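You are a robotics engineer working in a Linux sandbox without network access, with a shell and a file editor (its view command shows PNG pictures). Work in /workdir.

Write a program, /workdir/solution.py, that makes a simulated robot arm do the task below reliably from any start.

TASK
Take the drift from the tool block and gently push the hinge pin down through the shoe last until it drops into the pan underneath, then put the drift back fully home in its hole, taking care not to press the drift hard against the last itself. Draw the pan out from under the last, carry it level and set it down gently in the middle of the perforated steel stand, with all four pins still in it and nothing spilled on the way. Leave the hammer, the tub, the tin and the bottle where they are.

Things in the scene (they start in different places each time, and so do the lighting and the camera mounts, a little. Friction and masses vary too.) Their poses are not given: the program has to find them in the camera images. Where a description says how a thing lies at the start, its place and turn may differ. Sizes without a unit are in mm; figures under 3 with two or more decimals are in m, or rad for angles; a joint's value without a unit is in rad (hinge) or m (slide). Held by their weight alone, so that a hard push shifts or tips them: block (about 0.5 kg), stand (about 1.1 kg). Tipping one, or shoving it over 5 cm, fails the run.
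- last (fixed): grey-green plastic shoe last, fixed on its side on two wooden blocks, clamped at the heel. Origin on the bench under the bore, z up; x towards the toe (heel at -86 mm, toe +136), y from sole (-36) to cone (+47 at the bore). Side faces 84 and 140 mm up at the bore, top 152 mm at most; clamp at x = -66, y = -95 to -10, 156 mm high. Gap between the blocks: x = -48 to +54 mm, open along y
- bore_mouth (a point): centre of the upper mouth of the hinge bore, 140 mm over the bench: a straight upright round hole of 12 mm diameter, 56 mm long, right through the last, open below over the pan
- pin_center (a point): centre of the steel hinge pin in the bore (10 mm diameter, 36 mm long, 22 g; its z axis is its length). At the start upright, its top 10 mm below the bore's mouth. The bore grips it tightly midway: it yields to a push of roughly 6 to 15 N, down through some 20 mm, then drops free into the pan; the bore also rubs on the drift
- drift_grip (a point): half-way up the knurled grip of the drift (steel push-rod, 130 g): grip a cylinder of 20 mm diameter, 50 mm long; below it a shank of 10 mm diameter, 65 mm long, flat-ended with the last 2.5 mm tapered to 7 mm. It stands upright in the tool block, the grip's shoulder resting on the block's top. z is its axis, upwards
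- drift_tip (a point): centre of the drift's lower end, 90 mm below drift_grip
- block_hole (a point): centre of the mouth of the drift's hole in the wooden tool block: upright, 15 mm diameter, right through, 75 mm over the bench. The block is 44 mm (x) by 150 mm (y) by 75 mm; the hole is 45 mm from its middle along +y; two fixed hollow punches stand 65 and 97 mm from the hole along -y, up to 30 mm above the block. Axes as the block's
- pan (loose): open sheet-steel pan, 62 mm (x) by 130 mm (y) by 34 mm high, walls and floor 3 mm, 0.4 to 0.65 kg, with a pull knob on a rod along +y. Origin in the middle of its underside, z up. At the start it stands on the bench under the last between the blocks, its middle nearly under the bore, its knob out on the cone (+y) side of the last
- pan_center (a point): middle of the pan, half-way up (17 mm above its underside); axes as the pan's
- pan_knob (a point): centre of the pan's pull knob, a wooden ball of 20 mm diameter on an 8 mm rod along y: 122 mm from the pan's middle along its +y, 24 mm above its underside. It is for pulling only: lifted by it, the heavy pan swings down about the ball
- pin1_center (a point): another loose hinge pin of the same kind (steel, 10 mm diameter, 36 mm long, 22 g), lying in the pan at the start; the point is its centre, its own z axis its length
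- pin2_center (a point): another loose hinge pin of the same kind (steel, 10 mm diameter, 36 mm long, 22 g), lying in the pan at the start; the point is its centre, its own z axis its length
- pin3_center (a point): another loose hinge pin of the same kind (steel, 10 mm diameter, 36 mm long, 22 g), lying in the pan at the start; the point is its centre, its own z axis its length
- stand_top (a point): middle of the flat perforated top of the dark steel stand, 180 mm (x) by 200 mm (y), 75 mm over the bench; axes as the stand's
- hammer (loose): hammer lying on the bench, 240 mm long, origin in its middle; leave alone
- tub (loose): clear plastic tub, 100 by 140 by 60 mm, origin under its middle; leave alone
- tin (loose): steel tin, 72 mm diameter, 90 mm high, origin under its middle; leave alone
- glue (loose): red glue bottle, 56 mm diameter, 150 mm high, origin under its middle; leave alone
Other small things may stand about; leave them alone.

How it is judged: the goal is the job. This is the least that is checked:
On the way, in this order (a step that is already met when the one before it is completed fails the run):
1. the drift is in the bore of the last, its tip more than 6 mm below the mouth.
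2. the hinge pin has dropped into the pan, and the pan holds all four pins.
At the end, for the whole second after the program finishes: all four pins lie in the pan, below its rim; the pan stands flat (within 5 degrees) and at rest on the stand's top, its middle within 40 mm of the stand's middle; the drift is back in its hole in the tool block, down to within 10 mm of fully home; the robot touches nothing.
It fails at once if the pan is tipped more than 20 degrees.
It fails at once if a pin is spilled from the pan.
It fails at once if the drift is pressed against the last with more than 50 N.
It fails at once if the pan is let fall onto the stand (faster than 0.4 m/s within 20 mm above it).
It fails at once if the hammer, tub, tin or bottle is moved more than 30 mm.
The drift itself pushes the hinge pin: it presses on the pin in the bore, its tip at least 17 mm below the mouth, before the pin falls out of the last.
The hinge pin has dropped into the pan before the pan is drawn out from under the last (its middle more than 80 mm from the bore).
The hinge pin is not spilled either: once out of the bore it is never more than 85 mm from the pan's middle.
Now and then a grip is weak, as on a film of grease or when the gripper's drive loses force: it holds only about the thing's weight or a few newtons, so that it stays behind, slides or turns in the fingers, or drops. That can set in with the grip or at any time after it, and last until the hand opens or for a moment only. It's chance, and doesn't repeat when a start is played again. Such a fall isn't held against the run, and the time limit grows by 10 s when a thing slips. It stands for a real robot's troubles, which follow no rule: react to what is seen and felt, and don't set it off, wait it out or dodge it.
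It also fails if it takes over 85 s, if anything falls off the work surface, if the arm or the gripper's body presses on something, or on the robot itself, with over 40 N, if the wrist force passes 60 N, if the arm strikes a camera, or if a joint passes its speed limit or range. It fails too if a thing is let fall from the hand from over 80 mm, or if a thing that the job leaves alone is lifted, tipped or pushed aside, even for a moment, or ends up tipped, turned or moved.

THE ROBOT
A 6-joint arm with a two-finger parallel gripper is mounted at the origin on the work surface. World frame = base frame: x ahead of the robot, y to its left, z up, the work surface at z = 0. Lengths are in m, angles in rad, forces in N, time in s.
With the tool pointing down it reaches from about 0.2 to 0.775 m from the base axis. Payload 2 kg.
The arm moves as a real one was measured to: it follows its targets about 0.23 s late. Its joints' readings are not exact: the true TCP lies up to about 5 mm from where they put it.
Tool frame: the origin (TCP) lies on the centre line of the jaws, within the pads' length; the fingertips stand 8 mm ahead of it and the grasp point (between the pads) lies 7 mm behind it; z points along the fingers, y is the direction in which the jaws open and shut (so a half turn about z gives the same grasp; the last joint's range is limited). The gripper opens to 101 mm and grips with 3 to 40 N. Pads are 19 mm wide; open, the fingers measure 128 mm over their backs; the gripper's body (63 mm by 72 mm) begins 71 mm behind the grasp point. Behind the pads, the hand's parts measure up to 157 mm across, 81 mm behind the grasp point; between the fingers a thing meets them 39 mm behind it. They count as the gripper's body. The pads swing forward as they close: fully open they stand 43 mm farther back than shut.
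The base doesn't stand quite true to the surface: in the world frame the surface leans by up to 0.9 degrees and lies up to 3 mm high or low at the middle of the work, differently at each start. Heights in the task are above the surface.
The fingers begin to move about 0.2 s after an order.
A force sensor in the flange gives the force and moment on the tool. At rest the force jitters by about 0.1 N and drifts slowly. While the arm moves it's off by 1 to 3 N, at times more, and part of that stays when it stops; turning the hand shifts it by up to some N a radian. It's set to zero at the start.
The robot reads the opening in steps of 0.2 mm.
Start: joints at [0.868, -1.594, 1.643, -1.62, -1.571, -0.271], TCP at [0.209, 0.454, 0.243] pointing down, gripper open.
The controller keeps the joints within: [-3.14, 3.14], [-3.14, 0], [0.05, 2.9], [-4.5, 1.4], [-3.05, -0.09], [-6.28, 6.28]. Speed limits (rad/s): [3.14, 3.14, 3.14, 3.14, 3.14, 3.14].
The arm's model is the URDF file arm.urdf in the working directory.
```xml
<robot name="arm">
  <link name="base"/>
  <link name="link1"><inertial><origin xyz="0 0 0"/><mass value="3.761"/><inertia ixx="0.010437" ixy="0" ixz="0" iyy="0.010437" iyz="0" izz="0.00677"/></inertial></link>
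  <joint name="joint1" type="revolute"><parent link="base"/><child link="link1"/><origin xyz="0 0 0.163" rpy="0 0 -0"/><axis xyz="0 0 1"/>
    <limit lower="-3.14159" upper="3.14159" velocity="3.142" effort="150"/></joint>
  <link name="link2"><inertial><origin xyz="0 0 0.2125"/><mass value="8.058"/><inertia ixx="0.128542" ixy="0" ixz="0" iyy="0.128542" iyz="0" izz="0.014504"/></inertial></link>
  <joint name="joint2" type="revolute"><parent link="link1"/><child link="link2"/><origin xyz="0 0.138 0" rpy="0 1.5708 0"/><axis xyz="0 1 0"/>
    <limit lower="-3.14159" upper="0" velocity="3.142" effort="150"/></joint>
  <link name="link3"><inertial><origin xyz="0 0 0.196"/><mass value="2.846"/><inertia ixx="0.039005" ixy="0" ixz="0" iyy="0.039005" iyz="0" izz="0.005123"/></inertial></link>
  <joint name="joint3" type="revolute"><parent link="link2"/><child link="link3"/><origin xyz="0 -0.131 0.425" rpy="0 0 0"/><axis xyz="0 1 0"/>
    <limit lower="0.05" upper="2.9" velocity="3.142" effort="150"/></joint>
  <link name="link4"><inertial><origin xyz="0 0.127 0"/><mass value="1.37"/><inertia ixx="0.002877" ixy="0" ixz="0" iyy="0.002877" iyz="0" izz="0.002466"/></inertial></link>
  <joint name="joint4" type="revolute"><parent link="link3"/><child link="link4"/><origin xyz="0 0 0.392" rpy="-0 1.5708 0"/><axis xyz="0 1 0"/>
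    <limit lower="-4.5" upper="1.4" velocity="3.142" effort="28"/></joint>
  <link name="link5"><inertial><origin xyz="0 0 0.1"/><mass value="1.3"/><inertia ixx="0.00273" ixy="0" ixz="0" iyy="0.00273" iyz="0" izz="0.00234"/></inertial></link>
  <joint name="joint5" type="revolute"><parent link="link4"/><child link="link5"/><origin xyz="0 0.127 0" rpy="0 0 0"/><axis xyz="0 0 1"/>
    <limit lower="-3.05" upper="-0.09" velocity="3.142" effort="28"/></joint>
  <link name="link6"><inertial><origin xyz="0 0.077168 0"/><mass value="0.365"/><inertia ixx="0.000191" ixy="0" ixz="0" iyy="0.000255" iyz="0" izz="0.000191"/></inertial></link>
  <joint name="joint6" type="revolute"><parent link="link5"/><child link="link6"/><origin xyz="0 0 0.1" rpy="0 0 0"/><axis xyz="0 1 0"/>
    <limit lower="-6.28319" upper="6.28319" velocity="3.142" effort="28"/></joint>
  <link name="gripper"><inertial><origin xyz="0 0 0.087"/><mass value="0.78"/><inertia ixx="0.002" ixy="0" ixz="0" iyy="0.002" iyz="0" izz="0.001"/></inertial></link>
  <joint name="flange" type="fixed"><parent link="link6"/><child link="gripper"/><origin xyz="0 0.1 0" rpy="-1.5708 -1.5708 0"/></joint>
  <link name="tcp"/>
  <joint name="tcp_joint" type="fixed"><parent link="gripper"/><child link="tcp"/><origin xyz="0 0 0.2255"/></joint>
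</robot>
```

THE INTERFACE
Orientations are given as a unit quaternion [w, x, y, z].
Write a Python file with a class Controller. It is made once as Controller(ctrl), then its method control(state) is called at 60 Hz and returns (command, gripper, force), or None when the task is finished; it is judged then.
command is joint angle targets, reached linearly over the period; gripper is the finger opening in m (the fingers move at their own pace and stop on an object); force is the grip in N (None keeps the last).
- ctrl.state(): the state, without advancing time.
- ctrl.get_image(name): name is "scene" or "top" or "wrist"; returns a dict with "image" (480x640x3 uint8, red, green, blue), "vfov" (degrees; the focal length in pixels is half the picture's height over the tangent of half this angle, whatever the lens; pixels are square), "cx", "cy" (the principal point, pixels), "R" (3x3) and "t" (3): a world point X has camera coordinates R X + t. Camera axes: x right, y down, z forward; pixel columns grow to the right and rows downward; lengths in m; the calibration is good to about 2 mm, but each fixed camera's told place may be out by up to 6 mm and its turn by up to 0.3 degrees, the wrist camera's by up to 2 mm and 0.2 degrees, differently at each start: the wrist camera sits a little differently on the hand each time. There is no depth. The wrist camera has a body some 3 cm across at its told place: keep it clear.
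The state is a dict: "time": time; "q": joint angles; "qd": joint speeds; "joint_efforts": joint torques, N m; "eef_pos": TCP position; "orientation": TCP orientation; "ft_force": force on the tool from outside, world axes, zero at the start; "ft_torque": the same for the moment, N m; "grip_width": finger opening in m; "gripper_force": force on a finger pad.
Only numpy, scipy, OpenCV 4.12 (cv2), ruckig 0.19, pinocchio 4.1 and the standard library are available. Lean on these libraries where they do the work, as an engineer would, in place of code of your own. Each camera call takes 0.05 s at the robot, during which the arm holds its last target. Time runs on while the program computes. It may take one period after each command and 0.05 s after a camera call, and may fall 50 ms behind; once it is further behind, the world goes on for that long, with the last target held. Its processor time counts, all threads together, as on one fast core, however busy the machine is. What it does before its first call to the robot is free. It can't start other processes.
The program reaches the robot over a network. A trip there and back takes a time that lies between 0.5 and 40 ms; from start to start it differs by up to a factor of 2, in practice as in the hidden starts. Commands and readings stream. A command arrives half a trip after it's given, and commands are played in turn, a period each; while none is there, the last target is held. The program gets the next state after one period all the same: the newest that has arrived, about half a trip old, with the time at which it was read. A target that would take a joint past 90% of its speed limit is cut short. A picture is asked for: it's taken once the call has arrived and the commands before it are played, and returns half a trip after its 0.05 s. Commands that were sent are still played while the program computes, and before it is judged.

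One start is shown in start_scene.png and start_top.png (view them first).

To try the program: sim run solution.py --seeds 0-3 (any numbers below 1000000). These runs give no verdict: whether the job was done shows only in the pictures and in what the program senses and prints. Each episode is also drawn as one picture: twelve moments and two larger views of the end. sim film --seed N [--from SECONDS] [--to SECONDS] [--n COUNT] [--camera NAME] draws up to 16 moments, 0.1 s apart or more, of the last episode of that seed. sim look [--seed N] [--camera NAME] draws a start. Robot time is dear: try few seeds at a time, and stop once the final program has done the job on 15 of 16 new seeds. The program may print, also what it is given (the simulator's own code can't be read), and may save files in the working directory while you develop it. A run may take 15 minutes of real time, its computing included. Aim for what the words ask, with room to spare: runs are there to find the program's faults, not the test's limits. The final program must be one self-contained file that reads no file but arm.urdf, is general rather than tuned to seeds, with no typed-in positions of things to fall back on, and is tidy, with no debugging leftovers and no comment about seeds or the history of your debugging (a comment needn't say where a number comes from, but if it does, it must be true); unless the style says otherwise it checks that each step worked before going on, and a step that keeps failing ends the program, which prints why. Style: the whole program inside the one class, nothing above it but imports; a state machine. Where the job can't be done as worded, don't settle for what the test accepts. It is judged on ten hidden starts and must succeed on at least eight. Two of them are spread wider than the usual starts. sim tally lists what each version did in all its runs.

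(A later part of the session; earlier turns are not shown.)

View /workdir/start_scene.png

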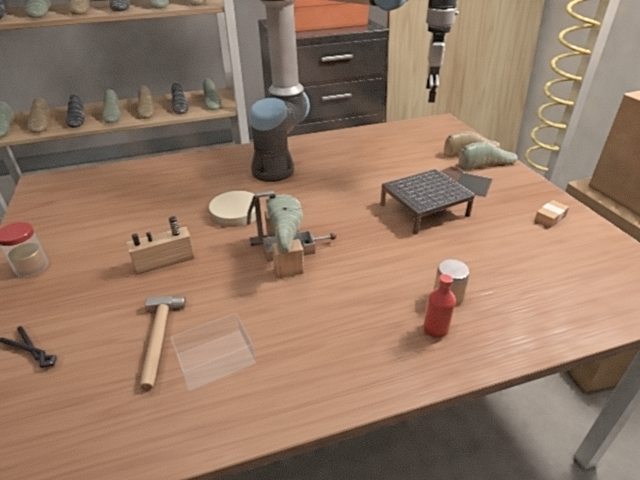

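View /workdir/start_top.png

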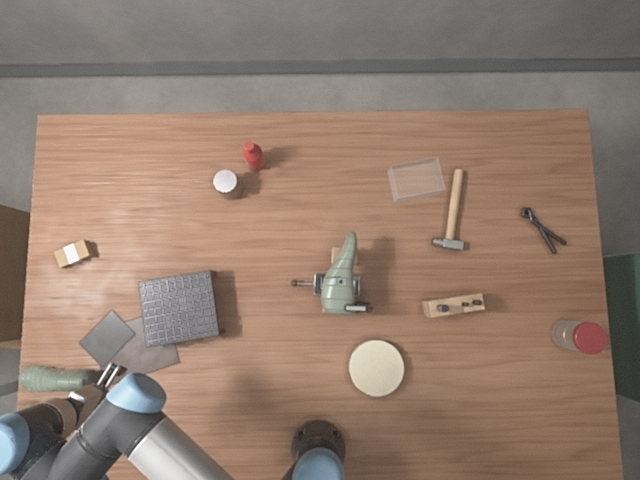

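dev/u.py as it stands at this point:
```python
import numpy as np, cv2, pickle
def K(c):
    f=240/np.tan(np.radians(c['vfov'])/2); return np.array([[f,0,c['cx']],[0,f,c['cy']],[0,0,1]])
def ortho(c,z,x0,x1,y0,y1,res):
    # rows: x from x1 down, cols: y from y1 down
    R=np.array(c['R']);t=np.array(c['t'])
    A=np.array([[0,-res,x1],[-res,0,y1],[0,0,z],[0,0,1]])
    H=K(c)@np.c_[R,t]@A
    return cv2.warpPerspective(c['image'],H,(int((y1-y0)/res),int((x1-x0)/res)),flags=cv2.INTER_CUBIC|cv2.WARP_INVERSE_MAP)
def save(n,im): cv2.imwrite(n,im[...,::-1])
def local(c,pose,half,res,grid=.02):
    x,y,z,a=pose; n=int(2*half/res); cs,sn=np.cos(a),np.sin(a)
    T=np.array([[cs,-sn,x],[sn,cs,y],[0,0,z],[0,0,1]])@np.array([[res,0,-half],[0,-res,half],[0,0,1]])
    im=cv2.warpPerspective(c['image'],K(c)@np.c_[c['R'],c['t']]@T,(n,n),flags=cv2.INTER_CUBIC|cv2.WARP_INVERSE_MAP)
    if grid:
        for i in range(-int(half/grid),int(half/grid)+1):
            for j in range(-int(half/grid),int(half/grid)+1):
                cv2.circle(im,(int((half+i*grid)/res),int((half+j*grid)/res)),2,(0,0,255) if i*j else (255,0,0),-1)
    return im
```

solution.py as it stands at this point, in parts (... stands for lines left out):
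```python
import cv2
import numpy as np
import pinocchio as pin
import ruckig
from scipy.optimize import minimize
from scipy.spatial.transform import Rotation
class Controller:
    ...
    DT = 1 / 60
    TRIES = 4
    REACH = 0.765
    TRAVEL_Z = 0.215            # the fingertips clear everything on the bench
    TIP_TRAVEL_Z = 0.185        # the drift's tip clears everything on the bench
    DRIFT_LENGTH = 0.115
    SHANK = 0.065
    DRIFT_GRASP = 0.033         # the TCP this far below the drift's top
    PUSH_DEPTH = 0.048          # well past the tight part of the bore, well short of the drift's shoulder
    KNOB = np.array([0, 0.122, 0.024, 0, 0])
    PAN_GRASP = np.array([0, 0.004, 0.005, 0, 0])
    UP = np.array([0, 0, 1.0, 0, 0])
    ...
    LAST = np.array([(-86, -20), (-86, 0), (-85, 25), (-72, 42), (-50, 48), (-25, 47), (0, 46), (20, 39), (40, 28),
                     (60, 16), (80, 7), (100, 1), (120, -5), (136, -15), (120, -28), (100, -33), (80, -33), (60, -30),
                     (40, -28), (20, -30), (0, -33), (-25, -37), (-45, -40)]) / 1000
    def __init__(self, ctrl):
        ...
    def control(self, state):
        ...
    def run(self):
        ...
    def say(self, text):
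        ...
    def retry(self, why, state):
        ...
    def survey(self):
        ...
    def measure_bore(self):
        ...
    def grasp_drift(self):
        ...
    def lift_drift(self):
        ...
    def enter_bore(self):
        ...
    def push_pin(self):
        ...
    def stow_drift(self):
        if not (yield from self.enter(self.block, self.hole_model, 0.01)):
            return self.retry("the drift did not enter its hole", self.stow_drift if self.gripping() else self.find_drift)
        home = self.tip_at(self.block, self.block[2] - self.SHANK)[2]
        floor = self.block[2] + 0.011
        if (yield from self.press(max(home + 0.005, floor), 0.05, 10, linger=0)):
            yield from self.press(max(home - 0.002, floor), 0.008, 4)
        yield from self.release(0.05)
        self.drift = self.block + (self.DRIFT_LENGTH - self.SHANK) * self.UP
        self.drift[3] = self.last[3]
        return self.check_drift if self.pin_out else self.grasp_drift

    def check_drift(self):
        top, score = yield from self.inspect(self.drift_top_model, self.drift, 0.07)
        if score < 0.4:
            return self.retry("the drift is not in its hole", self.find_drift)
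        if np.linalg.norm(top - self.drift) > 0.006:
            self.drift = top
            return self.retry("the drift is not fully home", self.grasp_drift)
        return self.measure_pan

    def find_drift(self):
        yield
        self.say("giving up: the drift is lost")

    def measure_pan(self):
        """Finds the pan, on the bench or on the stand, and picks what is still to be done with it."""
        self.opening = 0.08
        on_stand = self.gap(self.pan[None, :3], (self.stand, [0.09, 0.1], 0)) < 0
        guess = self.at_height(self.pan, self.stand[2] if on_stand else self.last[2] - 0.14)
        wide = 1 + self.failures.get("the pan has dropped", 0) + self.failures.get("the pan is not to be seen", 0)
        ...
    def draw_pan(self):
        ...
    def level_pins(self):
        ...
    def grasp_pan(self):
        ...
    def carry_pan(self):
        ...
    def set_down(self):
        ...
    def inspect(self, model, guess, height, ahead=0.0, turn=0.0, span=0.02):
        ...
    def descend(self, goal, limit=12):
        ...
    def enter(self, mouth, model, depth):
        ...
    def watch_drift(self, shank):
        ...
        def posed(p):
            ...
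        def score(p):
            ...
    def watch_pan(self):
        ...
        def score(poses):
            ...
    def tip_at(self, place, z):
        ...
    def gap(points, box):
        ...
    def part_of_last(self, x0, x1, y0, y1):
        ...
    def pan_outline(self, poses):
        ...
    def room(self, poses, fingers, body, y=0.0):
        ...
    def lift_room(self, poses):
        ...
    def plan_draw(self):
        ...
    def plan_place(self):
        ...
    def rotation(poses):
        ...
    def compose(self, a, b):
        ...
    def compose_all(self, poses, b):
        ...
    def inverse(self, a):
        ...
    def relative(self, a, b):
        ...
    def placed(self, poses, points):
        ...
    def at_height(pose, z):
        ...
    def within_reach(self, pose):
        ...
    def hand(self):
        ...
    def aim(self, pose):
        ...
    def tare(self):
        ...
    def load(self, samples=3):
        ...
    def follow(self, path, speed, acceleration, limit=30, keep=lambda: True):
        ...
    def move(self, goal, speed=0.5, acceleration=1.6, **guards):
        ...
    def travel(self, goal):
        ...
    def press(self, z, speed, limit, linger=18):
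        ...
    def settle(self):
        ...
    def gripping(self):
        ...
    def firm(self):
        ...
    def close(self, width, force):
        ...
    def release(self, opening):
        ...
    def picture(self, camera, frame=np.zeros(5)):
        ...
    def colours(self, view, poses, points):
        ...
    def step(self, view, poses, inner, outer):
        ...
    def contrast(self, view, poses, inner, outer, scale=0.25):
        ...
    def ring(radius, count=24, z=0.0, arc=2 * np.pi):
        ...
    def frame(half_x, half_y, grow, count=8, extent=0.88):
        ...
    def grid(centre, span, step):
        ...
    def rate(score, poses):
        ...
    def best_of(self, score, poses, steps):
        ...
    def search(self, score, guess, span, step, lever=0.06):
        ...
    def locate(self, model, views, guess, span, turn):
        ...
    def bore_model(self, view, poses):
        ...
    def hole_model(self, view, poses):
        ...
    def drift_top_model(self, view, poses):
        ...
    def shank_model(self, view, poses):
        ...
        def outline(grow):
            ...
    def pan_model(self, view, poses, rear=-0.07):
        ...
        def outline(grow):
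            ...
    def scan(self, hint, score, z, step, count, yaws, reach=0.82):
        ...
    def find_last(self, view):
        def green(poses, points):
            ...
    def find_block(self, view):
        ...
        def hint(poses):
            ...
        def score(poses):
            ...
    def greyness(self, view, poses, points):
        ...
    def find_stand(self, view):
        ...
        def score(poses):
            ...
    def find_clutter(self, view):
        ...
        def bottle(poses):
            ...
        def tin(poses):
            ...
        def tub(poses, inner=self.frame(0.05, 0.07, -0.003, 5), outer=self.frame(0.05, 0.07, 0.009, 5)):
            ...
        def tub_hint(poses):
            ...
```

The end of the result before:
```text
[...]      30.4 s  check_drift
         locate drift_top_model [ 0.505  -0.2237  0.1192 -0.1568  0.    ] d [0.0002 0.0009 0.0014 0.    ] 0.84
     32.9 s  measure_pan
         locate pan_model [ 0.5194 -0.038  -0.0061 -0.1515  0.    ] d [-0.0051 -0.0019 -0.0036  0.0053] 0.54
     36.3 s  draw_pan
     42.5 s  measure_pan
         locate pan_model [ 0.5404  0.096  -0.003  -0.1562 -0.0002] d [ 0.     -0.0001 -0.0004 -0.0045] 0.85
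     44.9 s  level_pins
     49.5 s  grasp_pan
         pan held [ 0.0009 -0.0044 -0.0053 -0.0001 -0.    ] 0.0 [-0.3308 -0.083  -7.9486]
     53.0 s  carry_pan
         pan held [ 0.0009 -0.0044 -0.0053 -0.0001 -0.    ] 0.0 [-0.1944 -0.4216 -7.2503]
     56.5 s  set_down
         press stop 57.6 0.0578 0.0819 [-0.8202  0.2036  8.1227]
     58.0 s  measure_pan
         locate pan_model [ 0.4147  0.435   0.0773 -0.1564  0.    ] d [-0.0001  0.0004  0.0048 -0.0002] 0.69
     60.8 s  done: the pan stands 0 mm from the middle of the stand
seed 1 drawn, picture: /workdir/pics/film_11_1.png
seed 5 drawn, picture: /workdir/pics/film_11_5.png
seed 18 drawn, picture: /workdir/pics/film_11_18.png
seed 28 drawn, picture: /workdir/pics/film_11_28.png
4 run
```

```bash
cd /workdir; cat > dev/ends.py <<'E'
import sys;sys.path.insert(0,'dev')
from u import *
rows=[]
for r in sys.argv[1:]:
    pics,log=pickle.load(open(f'data/r{int(r):03d}.pkl','rb'))
    M=[c for c in pics if c['tag']=='measure_pan'];D=[c for c in pics if c['tag']=='check_drift']
    z=lambda c,v0:cv2.resize(c['image'][v0:v0+240,270:410],(210,360),interpolation=2)
    try: im=np.hstack([z(M[3],150),z(M[-2],110),z(M[-1],170),z(D[-1],60)])
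    except IndexError: im=np.zeros((360,840,3),np.uint8)
    cv2.putText(im,r,(5,20),0,.7,(255,255,0),2); rows.append(im)
if len(rows)%2: rows.append(rows[0]*0)
save('m.png',np.vstack([np.hstack(rows[i:i+2]) for i in range(0,len(rows),2)]))
E
python3 dev/ends.py 5 4 6 7;  python3 -c "
import sys;sys.path.insert(0,'dev')
from u import *
pics,log=pickle.load(open('data/r005.pkl','rb'))
L=np.array(log);np.set_printoptions(precision=4,suppress=True,linewidth=200)
for a,b,k in ((9.2,12.2,5),(62.5,67.3,8)): print(L[(L[:,0]>a)&(L[:,0]<b)][::k][:,[0,3,6,7,8,9,13,14]])"
```

View /workdir/m.png

```text
[[ 9.2083  0.0921  0.0922  0.8341  2.622   4.0396  0.0189 28.4588]
 [ 9.2917  0.0921  0.0923  1.0557  2.7962  3.0989  0.0189 28.4824]
 [ 9.4333  0.0947  0.0923  1.6114  2.4425  2.9995  0.0189 28.4824]
 [ 9.5167  0.0981  0.0925  1.3569  2.1232 -0.7439  0.0189 28.0979]
 [ 9.6     0.1014  0.0936  1.576   2.4241 -0.8789  0.0189 28.0997]
 [ 9.6833  0.1047  0.0958  2.0143  1.7357 -1.4035  0.0189 28.1013]
 [ 9.7667  0.1081  0.0986  1.4473  1.7976 -0.836   0.0189 28.1016]
 [ 9.85    0.1114  0.1016  1.2235  1.6033 -1.399   0.0189 28.1016]
 [ 9.9333  0.1121  0.1048  1.8054  2.0629 -1.9745  0.0189 28.1013]
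 [10.0167  0.1121  0.1079  1.6329  2.2237 -1.9011  0.0189 28.104 ]
 [10.1     0.1121  0.1098  2.      1.8229 -1.6489  0.0189 28.1041]
 [10.1833  0.1121  0.1109  2.1271  2.0253 -0.9799  0.0189 28.1041]
 [10.3333  0.1122  0.1116  1.9968  1.6726 -1.8692  0.0189 28.1032]
 [10.4167  0.1154  0.1118  2.0799  1.9354 -1.773   0.0189 28.103 ]
 [10.5     0.1245  0.1122  2.1339  1.7982 -1.8297  0.0189 28.1009]
 [10.5833  0.1345  0.1144  2.0564  2.1249 -2.5819  0.0189 28.0975]
 [10.6667  0.1445  0.1197  1.2065  1.8946 -1.9491  0.0189 28.0978]
 [10.75    0.1544  0.1272  1.7189  2.0819 -2.4713  0.0189 28.0989]
 [10.8333  0.1611  0.1359  0.867   3.0063 -1.6418  0.0189 28.1002]
 [10.9167  0.1621  0.1449  1.9366  2.3692 -1.2151  0.0189 28.1021]
 [11.      0.1633  0.1524  1.7489  0.986  -1.0642  0.0189 28.1062]
 [11.0833  0.1718  0.1571  0.7498  1.9088 -0.4812  0.0189 28.1074]
 [11.1667  0.191   0.1608  1.8577  1.3114 -1.9612  0.0189 28.1018]
 [11.25    0.217   0.1675  2.1117  2.0664 -2.5635  0.0193 15.0184]
 [11.3333  0.2424  0.1804  1.404   3.3797 -2.0546  0.0196  9.735 ]
 [11.4167  0.2601  0.1991  2.6008  2.1425 -3.7583  0.0184 35.8018]
 [11.5     0.2671  0.2203  1.2699  1.4694 -1.7092  0.0184 35.8122]
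 [11.5833  0.2679  0.2392  1.2052  2.1489 -0.4083  0.0184 35.8209]
 [11.6667  0.2679  0.2524  0.7717  0.4962 -1.1947  0.0184 35.8245]
 [11.75    0.2679  0.2599  1.8461  1.9738 -1.0711  0.0184 35.8254]
 [11.8333  0.2679  0.2638  1.4851  1.3235 -0.5682  0.0184 35.8263]
 [11.9167  0.2679  0.2658  1.5208  1.8571 -1.5167  0.0184 35.8267]
 [12.      0.2679  0.2668  2.2171  0.9218 -1.9974  0.0184 35.827 ]]
[[62.7     0.1804  0.1804 -1.1442 -0.5808  0.0493  0.0799  0.    ]
 [62.8333  0.1804  0.1803 -0.7174 -0.437  -0.2708  0.0799  0.    ]
 [62.9667  0.1804  0.1803  0.0055  0.147   0.2003  0.0718  0.    ]
 [63.1     0.1804  0.1804 -0.7879 -1.0257  0.2488  0.055   0.    ]
 [63.2333  0.1804  0.1807 -0.0802 -0.8065 -0.3239  0.038   0.    ]
 [63.3667  0.1753  0.1807 -2.182  -1.0755  0.6068  0.021   0.    ]
 [63.5     0.1464  0.1785 -1.805  -0.8326  1.2601  0.004   0.    ]
 [63.6333  0.1033  0.1643 -1.8689 -0.6174  2.865  -0.      0.    ]
 [63.7667  0.0744  0.1336 -0.5765 -0.5268  1.4318 -0.      0.    ]
 [63.9     0.0694  0.1005 -0.9041 -0.612  -0.2384 -0.      0.    ]
 [64.0333  0.065   0.0808 -1.1367 -0.6659 -0.6643 -0.      0.    ]
 [64.1667  0.0544  0.0715 -2.6686 -0.2818  0.7848 -0.      0.    ]
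 [64.3     0.0437  0.0625 -1.2809 -0.9965  0.7637 -0.      0.    ]
 [64.4333  0.0349  0.0525 -1.7232 -0.8655  0.6786 -0.      0.    ]
 [64.5667  0.0344  0.0428 -2.3188 -1.737  -0.2077 -0.      0.    ]
 [64.7     0.0344  0.0373 -1.2948 -0.2704  0.2151 -0.      0.    ]
 [64.8333  0.0344  0.0354 -1.3234  0.2217  1.136  -0.      0.    ]
 [64.9667  0.0344  0.0347 -0.9377 -0.2736  0.6983 -0.      0.    ]
 [65.1     0.0344  0.0345 -1.1636 -1.3406  0.6096 -0.      0.    ]
 [65.2333  0.0344  0.0345 -1.5043 -1.1314  0.0074 -0.      0.    ]
 [65.3667  0.0344  0.0344 -1.4577 -1.5412 -0.4659 -0.      0.    ]
 [65.5     0.0344  0.0344 -2.1138 -0.9851  0.2375 -0.      0.    ]
 [65.6333  0.0344  0.0344 -0.9456 -0.8267 -0.0947 -0.      0.    ]
 [65.7667  0.0344  0.0344 -2.4717 -1.0962  0.7297 -0.      0.    ]
 [65.9     0.0344  0.0344 -1.2523 -1.4735 -0.8525 -0.      0.    ]
 [66.0333  0.0377  0.0344 -1.3941 -1.5863 -0.3359 -0.      0.    ]
 [66.1667  0.0518  0.0357 -2.0621 -1.1466 -0.5682 -0.      0.    ]
 [66.3     0.0564  0.043  -1.5446 -0.5368 -0.2043 -0.      0.    ]
 [66.4333  0.0564  0.0511 -0.901  -0.4796  0.0536 -0.      0.    ]
 [66.5667  0.0564  0.0546 -1.4362 -0.5328  0.3692  0.004   0.    ]
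 [66.7     0.0564  0.0558 -1.5194 -0.3399 -0.5798  0.021   0.    ]
 [66.8333  0.0564  0.0562 -1.4478 -0.1135 -0.6125  0.0377  0.    ]
 [66.9667  0.0564  0.0563 -1.9821 -0.1989 -0.5645  0.0548  0.    ]
 [67.1     0.0564  0.0563 -1.8806 -0.6251 -0.0942  0.0718  0.    ]
 [67.2333  0.0564  0.0564 -1.2971 -0.2643 -0.338   0.0799  0.    ]]
```

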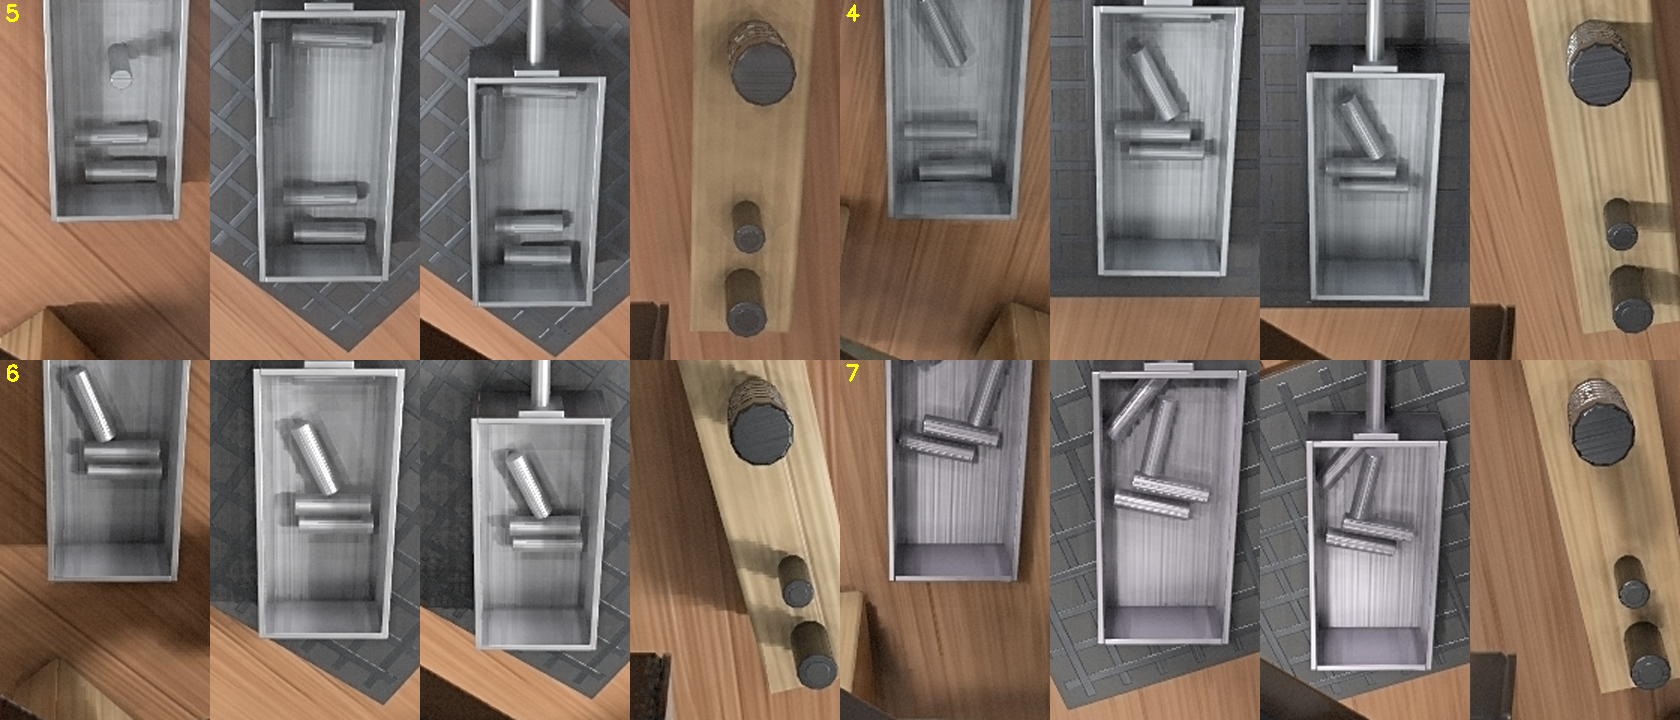

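```bash
cd /workdir; cat > dev/lag.py <<'E'
import pickle,numpy as np
from scipy.optimize import least_squares
from scipy.signal import lfilter
for r in range(1,8):
    L=np.array(pickle.load(open(f'data/r00{r}.pkl','rb'))[1]);h=1/480;t=np.arange(L[0,0],L[-1,0],h);o=[]
    for k in (1,2,3):
        u=np.interp(t,L[:,0],L[:,k]);y=np.interp(t,L[:,0],L[:,k+3])
        def f(x):
            z=np.interp(t-x[0],t,u)-u[0]
            for T in x[1:]: a=np.exp(-h/T); z=lfilter([1-a],[1,-a],z)
            return z+u[0]-y
        s=least_squares(f,[.08,.12,.05],bounds=(.002,.4),loss='soft_l1',f_scale=.001);o.append(np.r_[s.x,s.fun.std()*1000].round(3))
    print(r,*o)
E
python3 dev/lag.py
```

```text
1 [0.079 0.122 0.04  0.518] [0.074 0.121 0.057 0.381] [0.077 0.118 0.054 0.225]
2 [0.07  0.115 0.058 0.801] [0.073 0.12  0.057 0.396] [0.079 0.119 0.051 0.241]
3 [0.074 0.107 0.071 0.59 ] [0.082 0.122 0.057 0.457] [0.085 0.118 0.055 0.24 ]
4 [0.072 0.115 0.058 0.609] [0.074 0.121 0.056 0.702] [0.078 0.119 0.053 0.249]
5 [0.066 0.109 0.068 0.707] [0.074 0.121 0.055 0.359] [0.079 0.118 0.053 0.213]
6 [0.068 0.111 0.063 0.711] [0.074 0.122 0.055 0.449] [0.079 0.118 0.052 0.307]
7 [0.078 0.115 0.053 0.477] [0.083 0.122 0.054 0.312] [0.086 0.118 0.054 0.254]
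```

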